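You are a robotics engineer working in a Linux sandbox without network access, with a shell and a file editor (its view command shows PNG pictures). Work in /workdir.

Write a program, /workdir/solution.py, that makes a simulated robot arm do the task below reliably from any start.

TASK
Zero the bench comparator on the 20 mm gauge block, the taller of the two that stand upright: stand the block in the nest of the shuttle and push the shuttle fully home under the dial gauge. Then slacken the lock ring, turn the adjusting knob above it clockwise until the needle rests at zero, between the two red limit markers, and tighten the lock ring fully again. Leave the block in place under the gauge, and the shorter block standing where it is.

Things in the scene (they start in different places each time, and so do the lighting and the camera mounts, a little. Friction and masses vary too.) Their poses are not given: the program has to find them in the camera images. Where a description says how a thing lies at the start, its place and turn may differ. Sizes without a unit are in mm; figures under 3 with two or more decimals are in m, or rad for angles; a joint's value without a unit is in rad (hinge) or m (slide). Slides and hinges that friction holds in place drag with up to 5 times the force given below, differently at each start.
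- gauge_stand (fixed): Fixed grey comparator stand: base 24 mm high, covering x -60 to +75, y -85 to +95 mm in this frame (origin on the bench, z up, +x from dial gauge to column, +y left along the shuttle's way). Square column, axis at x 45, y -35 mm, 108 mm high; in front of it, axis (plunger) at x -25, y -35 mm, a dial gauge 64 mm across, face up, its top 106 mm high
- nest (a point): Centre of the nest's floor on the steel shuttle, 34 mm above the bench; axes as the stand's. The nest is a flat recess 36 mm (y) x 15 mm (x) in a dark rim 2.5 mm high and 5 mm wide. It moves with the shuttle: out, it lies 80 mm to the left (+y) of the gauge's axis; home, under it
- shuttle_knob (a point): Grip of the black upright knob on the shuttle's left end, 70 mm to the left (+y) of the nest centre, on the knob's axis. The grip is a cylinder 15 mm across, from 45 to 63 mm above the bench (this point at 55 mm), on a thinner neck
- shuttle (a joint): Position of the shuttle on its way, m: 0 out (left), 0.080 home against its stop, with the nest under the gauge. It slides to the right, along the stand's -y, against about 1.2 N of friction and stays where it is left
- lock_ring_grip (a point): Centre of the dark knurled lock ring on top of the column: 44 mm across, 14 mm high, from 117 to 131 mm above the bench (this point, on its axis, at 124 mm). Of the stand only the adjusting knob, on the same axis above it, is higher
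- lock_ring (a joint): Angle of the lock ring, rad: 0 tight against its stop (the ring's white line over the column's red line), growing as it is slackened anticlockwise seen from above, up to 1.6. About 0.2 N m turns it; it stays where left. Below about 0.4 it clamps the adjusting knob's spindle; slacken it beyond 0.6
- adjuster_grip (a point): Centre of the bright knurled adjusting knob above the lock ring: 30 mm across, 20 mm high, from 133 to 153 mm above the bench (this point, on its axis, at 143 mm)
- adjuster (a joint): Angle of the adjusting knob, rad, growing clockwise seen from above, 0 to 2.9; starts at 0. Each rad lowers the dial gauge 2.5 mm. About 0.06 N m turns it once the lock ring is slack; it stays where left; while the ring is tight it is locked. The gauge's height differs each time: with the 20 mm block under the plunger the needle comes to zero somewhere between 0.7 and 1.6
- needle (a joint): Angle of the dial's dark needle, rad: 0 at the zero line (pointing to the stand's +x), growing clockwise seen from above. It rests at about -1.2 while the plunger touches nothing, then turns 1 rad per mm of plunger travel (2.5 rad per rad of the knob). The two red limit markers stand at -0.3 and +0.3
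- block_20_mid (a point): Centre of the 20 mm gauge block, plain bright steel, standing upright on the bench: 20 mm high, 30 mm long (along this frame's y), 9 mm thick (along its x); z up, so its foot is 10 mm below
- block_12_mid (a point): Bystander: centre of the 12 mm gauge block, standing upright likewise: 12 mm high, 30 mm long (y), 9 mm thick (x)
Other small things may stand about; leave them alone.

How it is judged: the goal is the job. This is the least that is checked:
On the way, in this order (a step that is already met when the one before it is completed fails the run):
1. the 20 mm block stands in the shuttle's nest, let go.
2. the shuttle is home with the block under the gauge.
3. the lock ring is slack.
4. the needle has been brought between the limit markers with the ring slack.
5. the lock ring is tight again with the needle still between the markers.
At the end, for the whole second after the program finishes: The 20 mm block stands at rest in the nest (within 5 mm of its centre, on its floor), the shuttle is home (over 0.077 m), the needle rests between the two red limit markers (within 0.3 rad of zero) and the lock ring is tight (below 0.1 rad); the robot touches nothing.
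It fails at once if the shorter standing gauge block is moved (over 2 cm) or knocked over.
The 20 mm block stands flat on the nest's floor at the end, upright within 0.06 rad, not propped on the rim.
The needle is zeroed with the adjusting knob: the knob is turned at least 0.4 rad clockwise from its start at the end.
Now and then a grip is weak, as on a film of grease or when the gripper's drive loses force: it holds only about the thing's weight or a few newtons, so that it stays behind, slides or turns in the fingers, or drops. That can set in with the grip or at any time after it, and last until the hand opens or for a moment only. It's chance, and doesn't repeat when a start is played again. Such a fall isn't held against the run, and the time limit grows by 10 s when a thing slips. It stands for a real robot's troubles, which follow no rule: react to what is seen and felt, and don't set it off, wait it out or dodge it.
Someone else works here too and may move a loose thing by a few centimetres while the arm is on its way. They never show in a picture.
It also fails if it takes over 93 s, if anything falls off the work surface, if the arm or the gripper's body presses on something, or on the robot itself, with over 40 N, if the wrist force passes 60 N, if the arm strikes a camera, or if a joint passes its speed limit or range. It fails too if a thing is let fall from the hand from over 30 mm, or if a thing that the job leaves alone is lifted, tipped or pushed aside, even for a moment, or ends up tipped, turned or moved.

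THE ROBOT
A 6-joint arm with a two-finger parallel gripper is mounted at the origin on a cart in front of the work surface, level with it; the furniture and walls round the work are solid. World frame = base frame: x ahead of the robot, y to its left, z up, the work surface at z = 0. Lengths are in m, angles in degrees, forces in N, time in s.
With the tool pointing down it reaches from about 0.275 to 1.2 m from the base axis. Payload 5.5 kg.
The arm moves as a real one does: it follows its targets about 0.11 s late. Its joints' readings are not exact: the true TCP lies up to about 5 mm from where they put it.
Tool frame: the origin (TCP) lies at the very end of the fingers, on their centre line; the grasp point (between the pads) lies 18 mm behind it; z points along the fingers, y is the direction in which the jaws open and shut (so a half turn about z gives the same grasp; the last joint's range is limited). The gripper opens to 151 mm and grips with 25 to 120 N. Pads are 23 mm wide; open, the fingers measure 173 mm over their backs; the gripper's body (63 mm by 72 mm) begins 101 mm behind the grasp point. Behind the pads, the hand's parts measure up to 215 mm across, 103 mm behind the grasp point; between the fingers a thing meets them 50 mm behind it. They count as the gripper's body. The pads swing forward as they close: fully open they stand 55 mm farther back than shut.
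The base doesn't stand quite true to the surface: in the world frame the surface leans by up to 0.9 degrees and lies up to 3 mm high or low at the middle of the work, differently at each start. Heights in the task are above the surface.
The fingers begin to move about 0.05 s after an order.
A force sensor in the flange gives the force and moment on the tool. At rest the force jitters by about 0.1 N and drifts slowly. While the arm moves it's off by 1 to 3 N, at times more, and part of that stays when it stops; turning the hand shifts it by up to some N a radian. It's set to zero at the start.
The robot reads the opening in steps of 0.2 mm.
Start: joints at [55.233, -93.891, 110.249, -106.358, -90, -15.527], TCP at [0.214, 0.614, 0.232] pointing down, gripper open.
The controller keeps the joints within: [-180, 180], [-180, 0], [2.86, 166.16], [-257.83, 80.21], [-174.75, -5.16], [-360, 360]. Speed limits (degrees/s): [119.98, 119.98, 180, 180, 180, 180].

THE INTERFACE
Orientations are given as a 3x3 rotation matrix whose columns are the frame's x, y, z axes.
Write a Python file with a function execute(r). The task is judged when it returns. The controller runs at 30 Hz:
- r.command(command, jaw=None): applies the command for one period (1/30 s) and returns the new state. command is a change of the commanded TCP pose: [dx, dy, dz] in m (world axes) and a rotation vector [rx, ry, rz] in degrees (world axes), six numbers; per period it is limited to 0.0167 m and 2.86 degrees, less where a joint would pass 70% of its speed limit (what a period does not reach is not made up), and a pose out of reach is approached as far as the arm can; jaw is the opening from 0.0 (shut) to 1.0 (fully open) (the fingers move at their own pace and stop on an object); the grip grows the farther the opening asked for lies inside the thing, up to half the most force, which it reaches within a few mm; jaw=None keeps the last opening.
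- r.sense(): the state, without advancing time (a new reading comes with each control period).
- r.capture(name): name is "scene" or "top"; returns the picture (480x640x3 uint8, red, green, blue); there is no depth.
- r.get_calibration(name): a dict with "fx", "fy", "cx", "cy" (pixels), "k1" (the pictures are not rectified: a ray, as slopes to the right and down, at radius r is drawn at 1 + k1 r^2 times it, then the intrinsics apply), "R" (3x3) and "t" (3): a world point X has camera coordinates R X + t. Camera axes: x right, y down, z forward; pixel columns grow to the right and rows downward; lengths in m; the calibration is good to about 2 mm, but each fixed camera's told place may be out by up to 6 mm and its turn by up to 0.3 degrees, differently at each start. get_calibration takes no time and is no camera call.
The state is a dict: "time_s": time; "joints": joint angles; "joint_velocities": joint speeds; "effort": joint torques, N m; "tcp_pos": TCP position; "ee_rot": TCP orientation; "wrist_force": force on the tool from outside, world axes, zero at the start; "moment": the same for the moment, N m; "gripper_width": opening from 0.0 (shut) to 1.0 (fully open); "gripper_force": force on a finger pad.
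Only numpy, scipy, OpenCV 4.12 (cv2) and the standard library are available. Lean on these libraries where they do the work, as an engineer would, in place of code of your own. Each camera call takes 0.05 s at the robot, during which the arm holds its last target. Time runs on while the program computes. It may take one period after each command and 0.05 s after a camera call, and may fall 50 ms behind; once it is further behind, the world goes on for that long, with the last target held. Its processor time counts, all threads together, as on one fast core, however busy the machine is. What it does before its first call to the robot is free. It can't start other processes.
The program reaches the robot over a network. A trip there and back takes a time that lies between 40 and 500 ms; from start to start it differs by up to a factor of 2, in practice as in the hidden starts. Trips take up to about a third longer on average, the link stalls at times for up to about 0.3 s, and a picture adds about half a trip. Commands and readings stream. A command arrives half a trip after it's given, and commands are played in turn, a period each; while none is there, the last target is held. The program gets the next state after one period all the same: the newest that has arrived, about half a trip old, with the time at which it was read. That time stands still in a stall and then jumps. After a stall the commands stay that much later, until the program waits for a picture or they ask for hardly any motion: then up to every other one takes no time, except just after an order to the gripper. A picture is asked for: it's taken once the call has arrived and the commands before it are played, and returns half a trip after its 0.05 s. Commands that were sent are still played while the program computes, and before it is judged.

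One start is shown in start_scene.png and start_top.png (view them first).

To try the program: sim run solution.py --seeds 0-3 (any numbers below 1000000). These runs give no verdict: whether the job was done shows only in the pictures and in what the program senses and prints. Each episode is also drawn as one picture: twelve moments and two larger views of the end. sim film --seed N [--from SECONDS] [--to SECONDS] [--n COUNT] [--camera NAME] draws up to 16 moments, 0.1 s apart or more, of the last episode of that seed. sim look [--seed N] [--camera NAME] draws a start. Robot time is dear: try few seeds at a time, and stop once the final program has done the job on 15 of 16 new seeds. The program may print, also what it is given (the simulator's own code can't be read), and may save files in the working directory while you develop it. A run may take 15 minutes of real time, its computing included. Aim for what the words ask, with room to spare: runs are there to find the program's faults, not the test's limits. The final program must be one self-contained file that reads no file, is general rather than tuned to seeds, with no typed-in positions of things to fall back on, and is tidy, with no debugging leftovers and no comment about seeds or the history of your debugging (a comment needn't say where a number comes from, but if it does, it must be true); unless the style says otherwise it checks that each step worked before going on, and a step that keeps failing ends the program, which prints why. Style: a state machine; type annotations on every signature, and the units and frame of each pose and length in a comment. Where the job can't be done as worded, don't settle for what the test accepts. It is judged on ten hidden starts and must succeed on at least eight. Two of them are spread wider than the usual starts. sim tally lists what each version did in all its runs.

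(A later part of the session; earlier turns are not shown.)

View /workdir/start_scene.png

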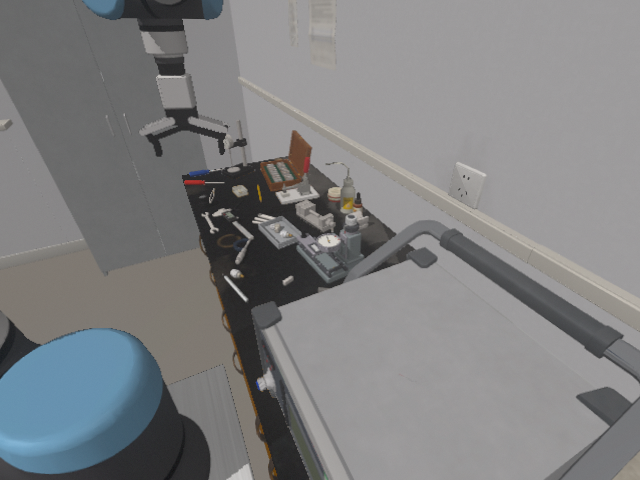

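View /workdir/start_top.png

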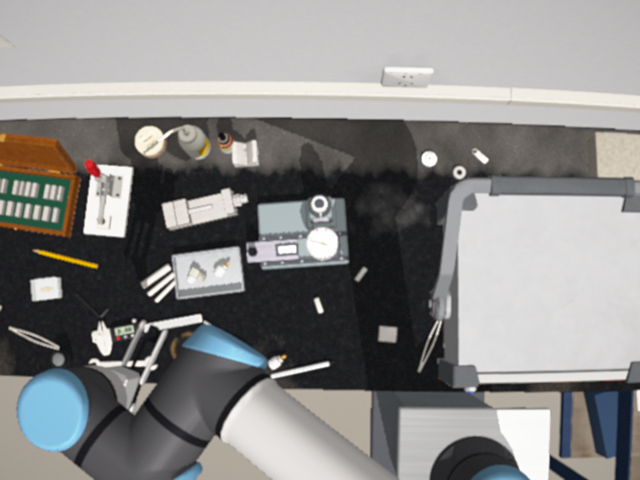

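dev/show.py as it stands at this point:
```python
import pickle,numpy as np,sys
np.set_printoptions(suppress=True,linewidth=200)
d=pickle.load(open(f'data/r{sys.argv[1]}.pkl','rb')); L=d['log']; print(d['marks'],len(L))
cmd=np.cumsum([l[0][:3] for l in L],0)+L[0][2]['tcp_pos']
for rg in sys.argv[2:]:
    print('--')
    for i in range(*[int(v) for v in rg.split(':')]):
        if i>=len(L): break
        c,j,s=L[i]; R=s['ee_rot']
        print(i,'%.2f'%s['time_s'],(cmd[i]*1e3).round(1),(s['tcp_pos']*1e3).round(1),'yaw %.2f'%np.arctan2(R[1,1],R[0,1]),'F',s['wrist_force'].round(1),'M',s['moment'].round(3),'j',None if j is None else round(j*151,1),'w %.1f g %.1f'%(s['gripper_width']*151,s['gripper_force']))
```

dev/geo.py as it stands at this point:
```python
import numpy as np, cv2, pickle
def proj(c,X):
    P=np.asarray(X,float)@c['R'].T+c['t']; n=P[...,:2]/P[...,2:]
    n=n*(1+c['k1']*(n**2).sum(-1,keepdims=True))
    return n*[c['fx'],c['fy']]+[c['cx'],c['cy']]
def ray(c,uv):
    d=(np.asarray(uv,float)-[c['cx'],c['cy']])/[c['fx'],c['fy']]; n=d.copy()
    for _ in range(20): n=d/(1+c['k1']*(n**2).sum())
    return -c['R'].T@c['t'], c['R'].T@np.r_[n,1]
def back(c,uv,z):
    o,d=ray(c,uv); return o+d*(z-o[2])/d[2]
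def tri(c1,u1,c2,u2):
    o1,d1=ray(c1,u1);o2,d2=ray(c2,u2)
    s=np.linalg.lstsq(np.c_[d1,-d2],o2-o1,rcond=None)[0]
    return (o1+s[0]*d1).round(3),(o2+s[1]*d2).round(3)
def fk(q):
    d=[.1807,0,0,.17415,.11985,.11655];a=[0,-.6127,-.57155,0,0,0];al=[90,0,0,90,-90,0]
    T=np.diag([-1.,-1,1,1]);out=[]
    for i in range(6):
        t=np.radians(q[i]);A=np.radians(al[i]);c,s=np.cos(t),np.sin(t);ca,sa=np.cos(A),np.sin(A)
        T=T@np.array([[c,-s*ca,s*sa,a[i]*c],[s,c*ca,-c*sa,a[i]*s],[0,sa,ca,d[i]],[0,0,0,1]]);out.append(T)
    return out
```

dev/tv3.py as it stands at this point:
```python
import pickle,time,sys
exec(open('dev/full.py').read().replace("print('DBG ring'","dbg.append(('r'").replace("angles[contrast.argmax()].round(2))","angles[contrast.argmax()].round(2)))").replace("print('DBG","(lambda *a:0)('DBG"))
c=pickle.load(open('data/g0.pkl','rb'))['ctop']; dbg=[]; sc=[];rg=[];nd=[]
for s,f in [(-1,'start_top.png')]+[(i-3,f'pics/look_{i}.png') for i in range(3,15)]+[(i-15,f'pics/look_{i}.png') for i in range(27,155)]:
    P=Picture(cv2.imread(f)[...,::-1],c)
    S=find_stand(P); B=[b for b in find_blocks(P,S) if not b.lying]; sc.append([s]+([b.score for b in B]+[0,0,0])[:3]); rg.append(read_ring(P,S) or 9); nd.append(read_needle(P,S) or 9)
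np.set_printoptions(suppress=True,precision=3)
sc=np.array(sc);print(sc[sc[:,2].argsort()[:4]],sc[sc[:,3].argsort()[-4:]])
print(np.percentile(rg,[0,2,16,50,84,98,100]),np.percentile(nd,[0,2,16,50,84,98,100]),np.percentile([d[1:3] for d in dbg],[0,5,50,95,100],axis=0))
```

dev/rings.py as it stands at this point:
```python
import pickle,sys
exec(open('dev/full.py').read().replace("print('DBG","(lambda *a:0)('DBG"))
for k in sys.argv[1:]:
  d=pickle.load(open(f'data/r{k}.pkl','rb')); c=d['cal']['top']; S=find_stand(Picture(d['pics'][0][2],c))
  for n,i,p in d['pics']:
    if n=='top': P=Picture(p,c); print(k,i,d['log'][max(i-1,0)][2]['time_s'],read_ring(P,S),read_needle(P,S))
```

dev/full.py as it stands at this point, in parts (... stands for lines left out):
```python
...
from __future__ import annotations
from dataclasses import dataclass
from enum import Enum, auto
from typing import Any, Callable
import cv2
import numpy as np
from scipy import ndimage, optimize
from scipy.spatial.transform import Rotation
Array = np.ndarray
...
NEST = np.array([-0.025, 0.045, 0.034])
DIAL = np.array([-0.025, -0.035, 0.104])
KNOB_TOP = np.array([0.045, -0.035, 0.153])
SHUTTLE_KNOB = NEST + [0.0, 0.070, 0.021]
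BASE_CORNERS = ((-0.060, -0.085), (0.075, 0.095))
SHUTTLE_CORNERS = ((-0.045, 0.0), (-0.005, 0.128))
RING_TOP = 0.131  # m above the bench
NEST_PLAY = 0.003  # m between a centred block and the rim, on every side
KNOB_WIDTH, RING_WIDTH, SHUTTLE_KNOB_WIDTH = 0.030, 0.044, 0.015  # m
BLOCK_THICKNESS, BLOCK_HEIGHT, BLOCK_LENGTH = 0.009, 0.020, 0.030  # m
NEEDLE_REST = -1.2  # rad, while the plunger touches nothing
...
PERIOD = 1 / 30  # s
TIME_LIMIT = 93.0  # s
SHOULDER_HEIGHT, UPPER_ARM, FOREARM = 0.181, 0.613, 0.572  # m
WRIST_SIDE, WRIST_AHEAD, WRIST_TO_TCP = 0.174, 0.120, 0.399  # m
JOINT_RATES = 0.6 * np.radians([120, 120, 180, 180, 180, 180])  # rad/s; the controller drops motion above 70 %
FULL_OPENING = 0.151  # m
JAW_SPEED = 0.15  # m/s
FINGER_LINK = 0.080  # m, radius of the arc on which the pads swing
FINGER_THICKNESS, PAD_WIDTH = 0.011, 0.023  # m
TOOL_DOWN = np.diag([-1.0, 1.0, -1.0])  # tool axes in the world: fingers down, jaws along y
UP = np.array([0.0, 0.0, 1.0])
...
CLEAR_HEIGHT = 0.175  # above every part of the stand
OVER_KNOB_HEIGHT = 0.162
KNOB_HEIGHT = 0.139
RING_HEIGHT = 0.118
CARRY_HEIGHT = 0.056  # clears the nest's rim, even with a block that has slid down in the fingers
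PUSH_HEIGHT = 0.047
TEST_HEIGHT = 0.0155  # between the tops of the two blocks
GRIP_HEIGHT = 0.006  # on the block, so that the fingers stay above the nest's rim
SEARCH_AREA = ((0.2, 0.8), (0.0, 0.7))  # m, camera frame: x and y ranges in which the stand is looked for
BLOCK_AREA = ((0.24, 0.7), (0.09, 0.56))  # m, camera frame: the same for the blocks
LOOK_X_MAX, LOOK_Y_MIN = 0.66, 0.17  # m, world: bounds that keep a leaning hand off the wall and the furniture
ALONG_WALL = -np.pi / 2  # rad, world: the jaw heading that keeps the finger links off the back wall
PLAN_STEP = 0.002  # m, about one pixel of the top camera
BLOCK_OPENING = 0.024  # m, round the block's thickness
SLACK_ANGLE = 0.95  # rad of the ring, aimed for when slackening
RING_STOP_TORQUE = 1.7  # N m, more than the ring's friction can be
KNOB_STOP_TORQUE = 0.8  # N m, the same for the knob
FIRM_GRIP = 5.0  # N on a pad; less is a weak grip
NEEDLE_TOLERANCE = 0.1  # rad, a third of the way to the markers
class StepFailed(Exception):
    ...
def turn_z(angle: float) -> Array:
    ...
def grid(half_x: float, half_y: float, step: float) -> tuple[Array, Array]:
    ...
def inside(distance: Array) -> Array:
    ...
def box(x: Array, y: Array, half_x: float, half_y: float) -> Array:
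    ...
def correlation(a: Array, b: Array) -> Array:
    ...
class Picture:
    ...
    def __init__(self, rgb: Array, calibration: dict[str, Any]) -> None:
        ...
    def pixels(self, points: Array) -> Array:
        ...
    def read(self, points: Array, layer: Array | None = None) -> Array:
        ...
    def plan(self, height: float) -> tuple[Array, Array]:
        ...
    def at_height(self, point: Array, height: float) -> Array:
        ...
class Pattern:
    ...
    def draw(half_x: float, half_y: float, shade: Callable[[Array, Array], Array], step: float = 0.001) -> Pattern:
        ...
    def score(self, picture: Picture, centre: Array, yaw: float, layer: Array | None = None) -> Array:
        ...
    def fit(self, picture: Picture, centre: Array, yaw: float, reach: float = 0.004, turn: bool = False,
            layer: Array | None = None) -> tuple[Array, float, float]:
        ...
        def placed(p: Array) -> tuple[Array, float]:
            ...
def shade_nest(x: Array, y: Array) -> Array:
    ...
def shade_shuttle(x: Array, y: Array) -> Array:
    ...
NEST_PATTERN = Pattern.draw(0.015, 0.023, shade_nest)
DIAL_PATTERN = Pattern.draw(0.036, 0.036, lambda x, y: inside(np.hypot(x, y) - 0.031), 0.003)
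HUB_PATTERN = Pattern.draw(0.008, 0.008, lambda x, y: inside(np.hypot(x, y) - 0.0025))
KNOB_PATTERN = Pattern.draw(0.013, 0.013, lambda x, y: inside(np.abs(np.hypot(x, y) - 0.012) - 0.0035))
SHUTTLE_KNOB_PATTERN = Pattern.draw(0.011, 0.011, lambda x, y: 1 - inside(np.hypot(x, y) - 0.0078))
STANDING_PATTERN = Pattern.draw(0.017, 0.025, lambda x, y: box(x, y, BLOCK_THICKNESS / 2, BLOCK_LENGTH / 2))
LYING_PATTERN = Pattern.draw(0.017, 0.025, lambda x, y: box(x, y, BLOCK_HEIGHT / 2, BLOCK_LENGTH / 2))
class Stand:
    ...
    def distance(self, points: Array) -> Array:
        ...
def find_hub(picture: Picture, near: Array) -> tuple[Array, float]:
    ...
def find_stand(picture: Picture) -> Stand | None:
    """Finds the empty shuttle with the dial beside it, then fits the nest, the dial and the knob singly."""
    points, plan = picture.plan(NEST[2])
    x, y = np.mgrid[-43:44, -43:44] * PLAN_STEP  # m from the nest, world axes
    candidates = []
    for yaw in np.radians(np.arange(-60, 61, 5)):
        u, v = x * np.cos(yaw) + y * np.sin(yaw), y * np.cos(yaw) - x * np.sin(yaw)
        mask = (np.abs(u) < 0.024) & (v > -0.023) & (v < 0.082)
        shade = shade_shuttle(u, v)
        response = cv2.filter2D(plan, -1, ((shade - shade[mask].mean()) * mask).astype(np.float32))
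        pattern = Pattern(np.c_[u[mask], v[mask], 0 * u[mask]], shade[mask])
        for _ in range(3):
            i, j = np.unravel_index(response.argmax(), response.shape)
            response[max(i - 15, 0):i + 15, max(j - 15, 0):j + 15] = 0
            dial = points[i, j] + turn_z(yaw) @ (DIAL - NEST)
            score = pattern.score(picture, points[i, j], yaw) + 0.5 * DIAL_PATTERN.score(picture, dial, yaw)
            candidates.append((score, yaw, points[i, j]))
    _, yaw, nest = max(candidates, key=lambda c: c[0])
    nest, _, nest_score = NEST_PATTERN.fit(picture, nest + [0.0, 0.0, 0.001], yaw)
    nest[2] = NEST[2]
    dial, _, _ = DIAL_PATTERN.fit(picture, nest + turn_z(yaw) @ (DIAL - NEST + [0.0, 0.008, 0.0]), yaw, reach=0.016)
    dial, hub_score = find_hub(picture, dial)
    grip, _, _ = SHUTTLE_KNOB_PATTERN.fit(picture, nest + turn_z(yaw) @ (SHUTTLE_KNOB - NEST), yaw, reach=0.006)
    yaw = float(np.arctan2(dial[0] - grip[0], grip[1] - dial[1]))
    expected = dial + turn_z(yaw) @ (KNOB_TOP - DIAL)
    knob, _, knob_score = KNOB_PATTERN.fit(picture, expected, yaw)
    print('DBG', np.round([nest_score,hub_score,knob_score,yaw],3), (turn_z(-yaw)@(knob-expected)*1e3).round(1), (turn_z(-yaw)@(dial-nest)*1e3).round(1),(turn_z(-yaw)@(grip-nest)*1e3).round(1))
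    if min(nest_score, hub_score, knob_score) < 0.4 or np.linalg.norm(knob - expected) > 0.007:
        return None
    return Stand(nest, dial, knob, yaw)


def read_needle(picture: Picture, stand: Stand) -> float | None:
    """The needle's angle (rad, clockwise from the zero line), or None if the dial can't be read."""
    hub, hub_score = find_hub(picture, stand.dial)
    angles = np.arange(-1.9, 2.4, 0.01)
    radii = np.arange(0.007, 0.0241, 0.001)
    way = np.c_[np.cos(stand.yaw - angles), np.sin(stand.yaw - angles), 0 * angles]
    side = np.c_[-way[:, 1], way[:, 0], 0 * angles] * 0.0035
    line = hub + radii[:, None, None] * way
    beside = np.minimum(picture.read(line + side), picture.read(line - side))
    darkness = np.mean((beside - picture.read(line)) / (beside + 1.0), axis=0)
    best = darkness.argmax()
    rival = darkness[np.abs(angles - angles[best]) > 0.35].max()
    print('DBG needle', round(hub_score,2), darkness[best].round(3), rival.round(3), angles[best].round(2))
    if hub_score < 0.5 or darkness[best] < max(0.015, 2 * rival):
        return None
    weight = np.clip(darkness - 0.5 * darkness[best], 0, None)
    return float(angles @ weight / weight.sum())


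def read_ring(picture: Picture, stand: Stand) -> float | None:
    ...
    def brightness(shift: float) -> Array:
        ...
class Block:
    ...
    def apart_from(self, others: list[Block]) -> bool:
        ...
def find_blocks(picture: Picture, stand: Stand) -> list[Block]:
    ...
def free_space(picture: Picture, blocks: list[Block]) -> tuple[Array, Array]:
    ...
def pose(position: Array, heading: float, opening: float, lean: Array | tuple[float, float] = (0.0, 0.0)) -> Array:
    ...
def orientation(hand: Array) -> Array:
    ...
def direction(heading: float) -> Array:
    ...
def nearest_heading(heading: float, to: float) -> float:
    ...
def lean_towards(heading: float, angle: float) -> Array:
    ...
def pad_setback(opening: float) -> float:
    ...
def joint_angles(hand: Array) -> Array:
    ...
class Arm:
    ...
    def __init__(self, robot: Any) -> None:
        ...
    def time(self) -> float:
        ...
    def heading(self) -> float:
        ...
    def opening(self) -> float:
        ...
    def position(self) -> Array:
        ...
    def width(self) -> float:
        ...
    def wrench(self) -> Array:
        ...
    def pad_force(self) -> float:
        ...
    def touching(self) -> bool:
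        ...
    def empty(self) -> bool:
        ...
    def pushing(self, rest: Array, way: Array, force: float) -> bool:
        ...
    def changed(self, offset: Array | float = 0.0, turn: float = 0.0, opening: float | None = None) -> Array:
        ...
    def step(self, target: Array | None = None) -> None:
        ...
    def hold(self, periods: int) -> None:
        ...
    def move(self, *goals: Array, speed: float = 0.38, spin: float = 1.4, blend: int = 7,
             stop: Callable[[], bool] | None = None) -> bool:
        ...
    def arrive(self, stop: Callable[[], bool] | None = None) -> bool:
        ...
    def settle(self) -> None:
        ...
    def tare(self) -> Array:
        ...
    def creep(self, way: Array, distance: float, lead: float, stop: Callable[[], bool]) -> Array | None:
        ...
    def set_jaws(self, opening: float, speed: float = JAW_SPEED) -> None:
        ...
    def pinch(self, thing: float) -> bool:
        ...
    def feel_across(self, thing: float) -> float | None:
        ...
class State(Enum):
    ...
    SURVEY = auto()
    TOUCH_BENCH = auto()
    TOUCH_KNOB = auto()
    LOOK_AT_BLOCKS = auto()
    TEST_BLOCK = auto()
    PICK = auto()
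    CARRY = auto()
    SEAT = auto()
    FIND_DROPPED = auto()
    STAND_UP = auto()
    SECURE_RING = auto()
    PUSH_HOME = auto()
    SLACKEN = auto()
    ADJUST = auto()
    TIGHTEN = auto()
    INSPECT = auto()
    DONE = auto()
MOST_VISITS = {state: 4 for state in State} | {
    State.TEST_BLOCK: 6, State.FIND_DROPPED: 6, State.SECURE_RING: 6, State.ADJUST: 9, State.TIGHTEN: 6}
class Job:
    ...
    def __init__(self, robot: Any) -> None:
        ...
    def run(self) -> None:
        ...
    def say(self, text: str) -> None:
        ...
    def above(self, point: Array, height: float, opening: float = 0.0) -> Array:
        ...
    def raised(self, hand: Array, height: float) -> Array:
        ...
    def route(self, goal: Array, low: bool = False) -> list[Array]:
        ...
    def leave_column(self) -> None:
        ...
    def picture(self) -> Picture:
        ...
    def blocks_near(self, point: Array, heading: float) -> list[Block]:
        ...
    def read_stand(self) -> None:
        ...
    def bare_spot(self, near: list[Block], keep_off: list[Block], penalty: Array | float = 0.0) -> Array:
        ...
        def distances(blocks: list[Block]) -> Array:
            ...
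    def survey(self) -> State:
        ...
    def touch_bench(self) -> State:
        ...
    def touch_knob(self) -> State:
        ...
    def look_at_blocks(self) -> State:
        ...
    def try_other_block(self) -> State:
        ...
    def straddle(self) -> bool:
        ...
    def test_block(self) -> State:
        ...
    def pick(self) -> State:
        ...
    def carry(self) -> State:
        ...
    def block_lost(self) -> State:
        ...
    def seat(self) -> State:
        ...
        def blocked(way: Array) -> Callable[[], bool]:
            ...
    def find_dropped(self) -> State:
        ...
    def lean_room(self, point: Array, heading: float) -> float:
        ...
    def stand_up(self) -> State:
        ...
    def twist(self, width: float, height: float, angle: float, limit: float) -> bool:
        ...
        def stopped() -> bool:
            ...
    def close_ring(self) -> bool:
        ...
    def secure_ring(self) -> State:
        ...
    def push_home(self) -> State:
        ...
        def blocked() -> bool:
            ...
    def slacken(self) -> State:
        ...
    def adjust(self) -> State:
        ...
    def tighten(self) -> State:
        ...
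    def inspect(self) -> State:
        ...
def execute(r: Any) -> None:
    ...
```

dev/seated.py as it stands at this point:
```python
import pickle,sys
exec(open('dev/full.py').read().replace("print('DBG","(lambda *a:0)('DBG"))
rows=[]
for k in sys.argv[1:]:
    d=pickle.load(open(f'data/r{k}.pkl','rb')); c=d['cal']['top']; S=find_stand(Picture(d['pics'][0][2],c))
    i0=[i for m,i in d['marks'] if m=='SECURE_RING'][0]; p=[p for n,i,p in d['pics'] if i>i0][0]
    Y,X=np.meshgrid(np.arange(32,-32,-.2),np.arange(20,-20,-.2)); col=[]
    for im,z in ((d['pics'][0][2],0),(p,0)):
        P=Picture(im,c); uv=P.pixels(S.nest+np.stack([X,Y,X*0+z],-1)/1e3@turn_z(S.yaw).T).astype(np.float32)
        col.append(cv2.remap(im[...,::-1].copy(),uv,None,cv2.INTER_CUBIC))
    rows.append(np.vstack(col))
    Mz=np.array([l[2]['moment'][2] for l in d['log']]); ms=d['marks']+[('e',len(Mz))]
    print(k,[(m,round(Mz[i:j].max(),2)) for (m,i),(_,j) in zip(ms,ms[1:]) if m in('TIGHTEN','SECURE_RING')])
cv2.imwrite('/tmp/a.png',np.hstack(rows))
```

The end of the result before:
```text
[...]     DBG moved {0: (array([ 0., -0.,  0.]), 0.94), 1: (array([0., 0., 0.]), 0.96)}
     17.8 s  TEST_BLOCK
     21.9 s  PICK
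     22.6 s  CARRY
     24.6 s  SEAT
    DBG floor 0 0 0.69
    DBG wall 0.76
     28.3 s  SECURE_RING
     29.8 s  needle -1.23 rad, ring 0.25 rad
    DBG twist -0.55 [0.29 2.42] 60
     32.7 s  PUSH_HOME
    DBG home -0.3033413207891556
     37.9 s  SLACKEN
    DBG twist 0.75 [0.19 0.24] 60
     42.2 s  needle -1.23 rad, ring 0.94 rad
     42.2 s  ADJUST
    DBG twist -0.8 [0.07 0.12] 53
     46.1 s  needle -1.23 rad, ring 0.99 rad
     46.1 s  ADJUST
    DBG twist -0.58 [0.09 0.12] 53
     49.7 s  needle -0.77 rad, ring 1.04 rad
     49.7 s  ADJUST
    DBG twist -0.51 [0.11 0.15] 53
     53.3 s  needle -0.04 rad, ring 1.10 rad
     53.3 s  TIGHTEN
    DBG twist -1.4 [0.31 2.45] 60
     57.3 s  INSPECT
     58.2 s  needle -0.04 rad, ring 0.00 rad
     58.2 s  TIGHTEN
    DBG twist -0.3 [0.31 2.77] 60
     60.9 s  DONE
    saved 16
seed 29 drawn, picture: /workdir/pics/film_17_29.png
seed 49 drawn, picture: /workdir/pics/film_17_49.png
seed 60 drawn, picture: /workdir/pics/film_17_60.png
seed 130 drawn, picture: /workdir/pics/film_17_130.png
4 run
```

```bash
cd /workdir; for k in 13 14; do n=$(python3 -c "import pickle;print(len(pickle.load(open('data/r$k.pkl','rb'))['log']))"); python3 dev/show.py $k $((n-45)):$n:3 | cut -c1-170; done; python3 - <<'E'
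import pickle,cv2,numpy as np
exec(open('dev/full.py').read().replace("print('DBG","(lambda *a:0)('DBG"))
L=lambda k:pickle.load(open(f'data/r{k}.pkl','rb'))
z=lambda p,y,x,h,w,f:cv2.resize(p[2][y:y+h,x:x+w,::-1],None,fx=f,fy=f,interpolation=cv2.INTER_CUBIC)
a,b,c=L(13),L(14),L(15)
r1=np.hstack([z(a['pics'][0],170,290,160,160,3),z(a['pics'][-1],170,290,160,160,3),z(b['pics'][0],170,230,160,160,3),z(b['pics'][-1],170,230,160,160,3)])
for d in (a,b):
    P=Picture(d['pics'][0][2],d['cal']['top']);S=find_stand(P);print(S,find_blocks(Picture(d['pics'][-1][2],d['cal']['top']),S)[:2])
P=Picture(c['pics'][0][2],c['cal']['top']);S=find_stand(P);u,v=P.pixels(S.knob_top).astype(int);print(S)
r2=np.hstack([z(c['pics'][i],v-20,u-24,48,48,8) for i in (0,1,3,4,6)])
cv2.imwrite('/tmp/a.png',np.vstack([r1,r2]))
E
sim film --seed 29 --from 21.2 --to 21.7 --n 4 --camera scene;sim film --seed 49 --from 22.5 --to 23 --n 4 --camera scene; ls -t pics | head -2
```

View /tmp/a.png

```text
[('SURVEY', 0), ('TOUCH_BENCH', 0), ('TOUCH_KNOB', 127), ('SECURE_RING', 317), ('LOOK_AT_BLOCKS', 422), ('TEST_BLOCK', 445), ('LOOK_AT_BLOCKS', 535), ('TEST_BLOCK', 588)]
--
552 19.73 [363.2 277.4 177.9] [352.  286.3 125.1] yaw -2.13 F [-3.4 -9.6 -0.2] M [ 0.184  0.057 -0.197] j 20.3 w 19.9 g 0.0
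555 19.82 [377.  266.9 179.8] [354.5 284.9 154.9] yaw -2.11 F [-4.5 -9.9  2.1] M [ 0.28   0.179 -0.195] j 20.7 w 20.1 g 0.0
558 19.93 [391.4 256.1 180.8] [362.7 278.7 174.7] yaw -2.03 F [ -1.8 -10.4   2.1] M [ 0.224  0.187 -0.181] j 21.0 w 20.4 g 0.0
561 20.01 [406.  245.2 181.7] [372.8 270.8 179.2] yaw -1.94 F [ -1.9 -10.3  -0.2] M [ 0.028  0.046 -0.18 ] j 21.4 w 20.8 g 0.0
564 20.12 [420.6 234.1 182.6] [388.9 258.3 180.6] yaw -1.78 F [-3.2 -8.9 -0.4] M [-0.14   0.008 -0.161] j 21.8 w 21.2 g 0.0
567 20.23 [435.3 223.  183.6] [401.7 248.5 181.4] yaw -1.66 F [-0.8 -6.4  0.4] M [-0.151  0.079 -0.149] j 22.2 w 21.5 g 0.0
570 20.32 [450.1 211.9 184.6] [415.5 238.1 182.3] yaw -1.53 F [-0.1 -7.5 -2.3] M [-0.278  0.043 -0.127] j 22.6 w 21.9 g 0.0
573 20.43 [464.9 200.8 185.5] [430.1 227.1 183.3] yaw -1.40 F [ 0.5 -6.5 -0.1] M [-0.385  0.016 -0.104] j 22.9 w 22.4 g 0.0
576 20.52 [479.7 189.7 186.5] [444.9 216.  184.2] yaw -1.26 F [ 0.8 -5.6  0.4] M [-0.483  0.012 -0.105] j 23.3 w 22.6 g 0.0
579 20.62 [494.  178.9 187.4] [459.7 204.9 185.2] yaw -1.12 F [ 2.6 -3.1 -1.2] M [-0.571  0.021 -0.073] j 23.7 w 23.0 g 0.0
582 20.73 [503.1 172.1 188. ] [474.5 193.8 186.1] yaw -0.98 F [ 0.9 -3.9  0. ] M [-0.66   0.016 -0.051] j 23.9 w 23.5 g 0.0
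585 20.82 [505.8 170.  188.2] [488.9 182.9 187.1] yaw -0.84 F [ 2.5 -2.1  0.1] M [-0.852 -0.089 -0.061] j 24.0 w 23.7 g 0.0
588 21.32 [505.1 169.5 186.6] [505.8 170.  188.1] yaw -0.68 F [ 0.9 -0.8  0.6] M [-0.842  0.007 -0.023] j None w 23.9 g 0.0
591 21.43 [498.5 164.9 172.4] [505.8 170.  188.2] yaw -0.68 F [ 1.  -1.   0.5] M [-0.855 -0.    -0.021] j None w 23.9 g 0.0
594 21.52 [485.3 155.8 144.1] [505.2 169.3 186.4] yaw -0.68 F [ 1.7 -1.5  2.8] M [-0.769 -0.15  -0.077] j None w 23.9 g 0.0
[('SURVEY', 0), ('TOUCH_BENCH', 0), ('TOUCH_KNOB', 149), ('SECURE_RING', 349), ('LOOK_AT_BLOCKS', 458), ('TEST_BLOCK', 482), ('TEST_BLOCK', 579)] 647
--
602 21.42 [379.8 310.6 176.5] [367.6 310.1 168.5] yaw -1.34 F [-0.   3.   3.1] M [-0.019  0.086  0.011] j 20.9 w 20.4 g 0.0
605 21.51 [385.6 311.  176.5] [371.6 310.3 175.7] yaw -1.44 F [-0.1  1.9  1.2] M [-0.025  0.019 -0.011] j 21.3 w 20.6 g 0.0
608 21.62 [391.3 311.4 176.5] [377.1 310.5 176.6] yaw -1.58 F [-0.9  1.1 -0.4] M [-0.018  0.025  0.014] j 21.6 w 21.0 g 0.0
611 21.72 [397.1 311.8 176.5] [382.6 310.8 176.5] yaw -1.72 F [-0.7  1.3  0.4] M [0.008 0.001 0.01 ] j 21.9 w 21.2 g 0.0
614 21.82 [402.8 312.1 176.5] [388.3 311.2 176.5] yaw -1.86 F [-0.1  2.3  1. ] M [-0.009  0.007  0.037] j 22.2 w 21.5 g 0.0
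617 21.92 [408.5 312.5 176.5] [394.1 311.6 176.5] yaw -2.00 F [ 0.7  3.5 -0.4] M [-0.005  0.014  0.037] j 22.6 w 21.9 g 0.0
620 22.02 [414.3 312.9 176.5] [399.8 311.9 176.5] yaw -2.14 F [ 0.7  2.3 -0.9] M [-0.005 -0.007  0.035] j 22.9 w 22.1 g 0.0
623 22.12 [420.  313.3 176.5] [405.5 312.3 176.5] yaw -2.28 F [ 1.2  3.3 -0.4] M [-0.001  0.01   0.053] j 23.2 w 22.6 g 0.0
626 22.22 [425.8 313.7 176.5] [411.3 312.7 176.5] yaw -2.42 F [ 0.2  3.5 -0.4] M [ 0.01  -0.003  0.072] j 23.6 w 22.8 g 0.0
629 22.32 [430.6 314.  170.5] [417.  313.1 176.5] yaw -2.56 F [ 0.9  2.4 -0.5] M [ 0.006 -0.001  0.073] j 23.8 w 23.2 g 0.0
632 22.42 [433.  314.2 148.2] [422.8 313.5 176.5] yaw -2.70 F [1.5 3.2 0.6] M [0.009 0.008 0.09 ] j 24.0 w 23.5 g 0.0
635 22.52 [433.2 314.2 111.8] [428.5 314.  174.3] yaw -2.83 F [1.8 3.  3.6] M [ 0.025 -0.067  0.093] j None w 23.9 g 0.0
638 22.61 [433.2 314.2  73.8] [432.3 314.3 161.9] yaw -2.91 F [2.4 2.9 3.4] M [ 0.002 -0.081  0.107] j None w 23.9 g 0.0
641 22.71 [433.2 314.2  41.4] [434.1 314.5 133.7] yaw -2.95 F [2.2 3.5 1.5] M [ 0.013 -0.071  0.091] j None w 23.9 g 0.0
644 22.82 [433.2 314.2  25.3] [434.  314.4  93.6] yaw -2.96 F [ 2.7  3.6 -0.8] M [0.008 0.007 0.092] j None w 23.9 g 0.0
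Stand(nest=array([0.50184693, 0.37807108, 0.034     ]), dial=array([0.49182084, 0.30426631, 0.104     ]), knob_top=array([0.56118904, 0.29552095, 0.153     ]), yaw=-0.12094671585660315) [Block(top=array([0.34490109, 0.2910371 , 0.016     ]), yaw=np.float64(-2.1324692509113077), score=0.9468740983652195, lying=False, floor=0.0), Block(top=array([0.43918783, 0.13318561, 0.016     ]), yaw=np.float64(2.4468008575437166), score=0.9205519467656168, lying=False, floor=0.0)]
Stand(nest=array([0.49297358, 0.38600293, 0.034     ]), dial=array([0.49827513, 0.31002607, 0.104     ]), knob_top=array([0.56813479, 0.31433317, 0.153     ]), yaw=0.08080909474078386) [Block(top=array([0.36151412, 0.31133504, 0.016     ]), yaw=np.float64(-1.263880115398826), score=0.9529591236525075, lying=False, floor=0.0), Block(top=array([0.43097505, 0.3159841 , 0.016     ]), yaw=np.float64(-2.95800208387448), score=0.9488549260827379, lying=False, floor=0.0)]
Stand(nest=array([0.61131972, 0.2859553 , 0.034     ]), dial=array([0.6071036 , 0.21063252, 0.104     ]), knob_top=array([0.67732787, 0.20606226, 0.153     ]), yaw=-0.035057485988376914)
picture: /workdir/pics/part_1_29.png
picture: /workdir/pics/part_2_49.png
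part_2_49.png
part_1_29.png
```

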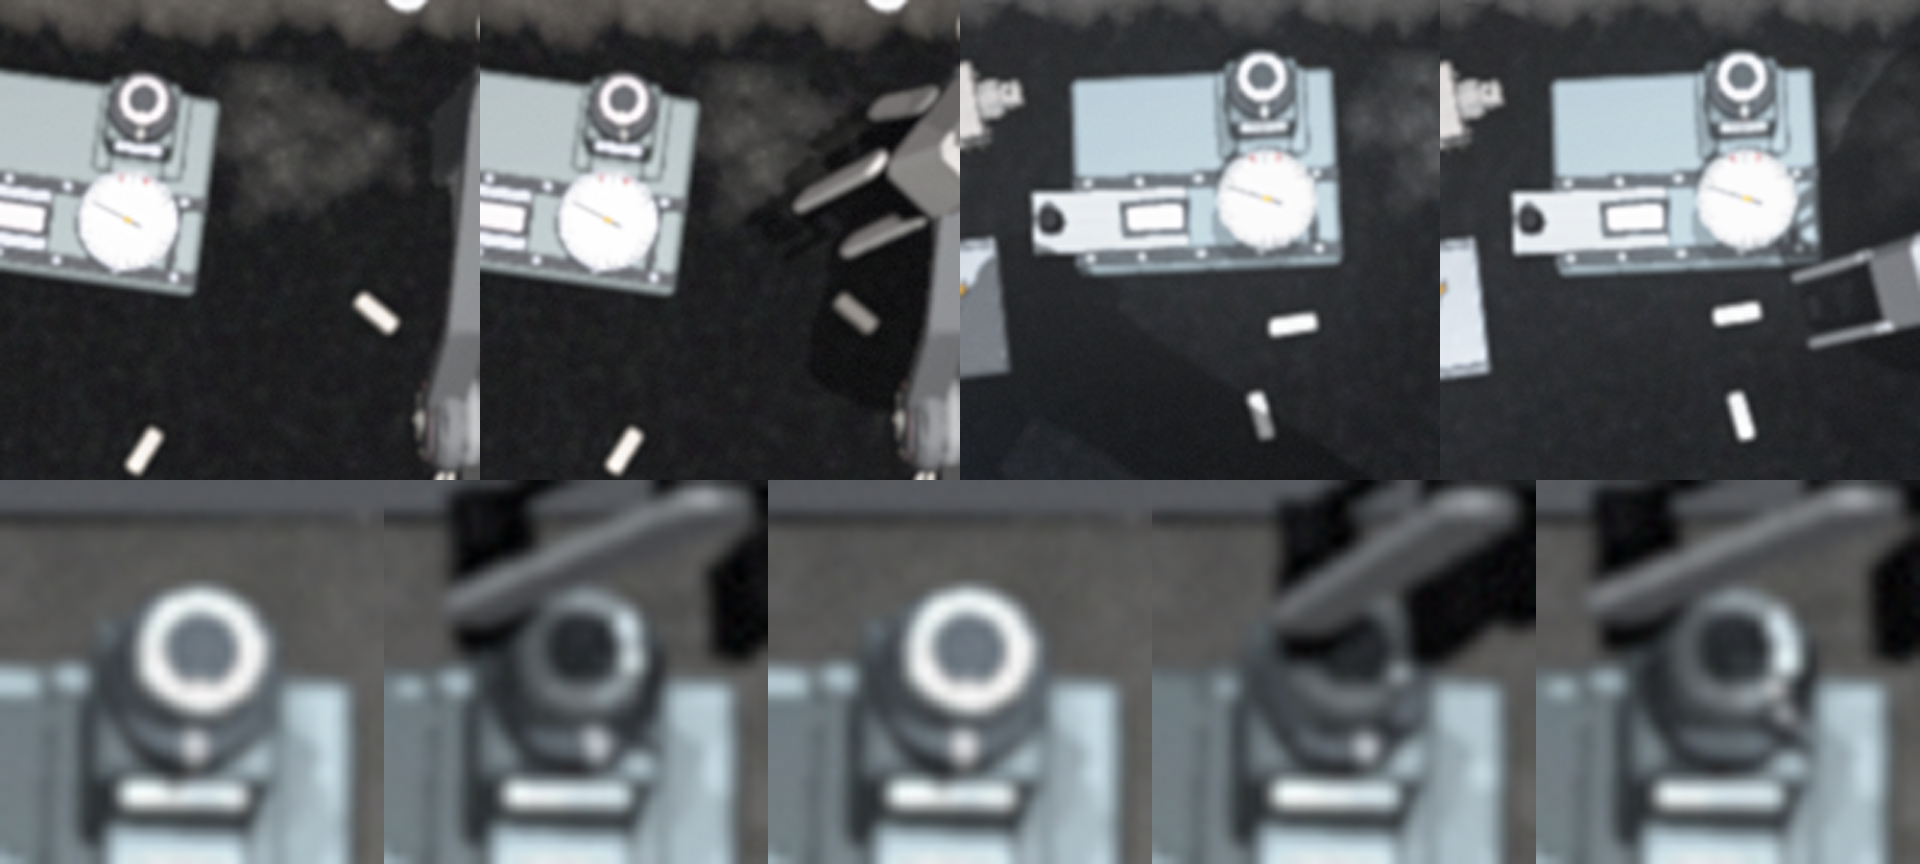

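```bash
cd /workdir; python3 - <<'E'
import sys;sys.path.insert(0,'dev')
from geo import *
d=pickle.load(open('data/g0.pkl','rb'));c=d['ctop'];s=d['cscene']
sil=np.array([(918,552),(930,522),(955,495),(1100,392),(1200,325),(1245,315),(1300,328),(1360,345)],float); sil=(sil-[480,0])/4+[230,130]
S=np.vstack([np.linspace(a,b,60) for a,b in zip(sil,sil[1:])])
for t in [(62,590),(80,550),(108,470),(120,380),(130,300),(140,220),(148,150),(165,115),(200,80),(260,75)]:
    uv=np.array(t)/4+[420,160]
    P=np.array([back(c,uv,z) for z in np.arange(.05,.33,.002)])
    D=np.linalg.norm(proj(s,P)[:,None]-S,axis=2).min(1); print(t,P[D.argmin()].round(3),D.min().round(1))
for t in [(85,190),(110,300),(120,750),(98,830)]: print('foot',back(c,np.array(t)/4+[420,160],0).round(3))
print([back(c,np.array((62,590))/4+[420,160],z).round(3) for z in (.06,.1,.14)])
E
cat >> dev/tv3.py <<'E'
K=[]
for s,f in [(i-3,f'pics/look_{i}.png') for i in range(3,15)]+[(i-15,f'pics/look_{i}.png') for i in range(27,155)]:
    im=cv2.imread(f);P=Picture(im[...,::-1],c);S=find_stand(P)
    T=cv2.imread('pics/look_3.png')[165:400,440:520]; m=cv2.matchTemplate(im[130:440,400:570],T,cv2.TM_CCOEFF_NORMED); v,u=np.unravel_index(m.argmax(),m.shape)
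    dx,dy=(v-35)*.002,(u-40)*.002
    B=[b for b in find_blocks(P,S) if not b.lying][:2]
    K.append([s,S.knob_top[0]+dx,S.knob_top[1]+dy,min(b.top[1] for b in B)+dy])
K=np.array(K);print(K[K[:,2].argsort()[:10]],K[K[:,1].argsort()[-5:]],K[K[:,3].argsort()[:10]],sep='\n')
E
python3 dev/tv3.py | tail -25
```

```text
(62, 590) [0.365 0.123 0.16 ] 20.2
(80, 550) [0.384 0.115 0.164] 10.2
(108, 470) [0.418 0.107 0.192] 0.1
(120, 380) [0.456 0.104 0.212] 0.4
(130, 300) [0.49  0.102 0.23 ] 0.1
(140, 220) [0.522 0.1   0.246] 0.1
(148, 150) [0.551 0.098 0.258] 0.5
(165, 115) [0.565 0.091 0.264] 0.3
(200, 80) [0.58  0.076 0.264] 0.1
(260, 75) [0.581 0.051 0.272] 0.4
foot [0.576 0.085 0.   ]
foot [0.519 0.073 0.   ]
foot [0.287 0.07  0.   ]
foot [0.246 0.081 0.   ]
[array([0.368, 0.108, 0.06 ]), array([0.367, 0.114, 0.1  ]), array([0.366, 0.12 , 0.14 ])]
[[100.      0.635   0.155   0.173]
 [ 27.      0.63    0.157   0.322]
 [123.      0.656   0.16    0.259]
 [ 89.      0.651   0.169   0.206]
 [ 16.      0.662   0.169   0.269]
 [ 23.      0.665   0.169   0.274]
 [ 58.      0.63    0.17    0.25 ]
 [108.      0.643   0.174   0.229]
 [121.      0.664   0.174   0.224]
 [ 11.      0.601   0.178   0.279]]
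[[ 84.      0.671   0.261   0.25 ]
 [109.      0.674   0.213   0.226]
 [ 24.      0.674   0.214   0.208]
 [ 31.      0.68    0.215   0.257]
 [ 90.      0.694   0.196   0.183]]
[[ 29.      0.565   0.288   0.129]
 [ 81.      0.493   0.302   0.136]
 [124.      0.651   0.225   0.139]
 [118.      0.504   0.226   0.146]
 [ 45.      0.648   0.279   0.147]
 [ 26.      0.52    0.274   0.149]
 [ 41.      0.6     0.339   0.158]
 [ 88.      0.54    0.27    0.167]
 [ 96.      0.555   0.273   0.169]
 [ 43.      0.556   0.252   0.17 ]]
```

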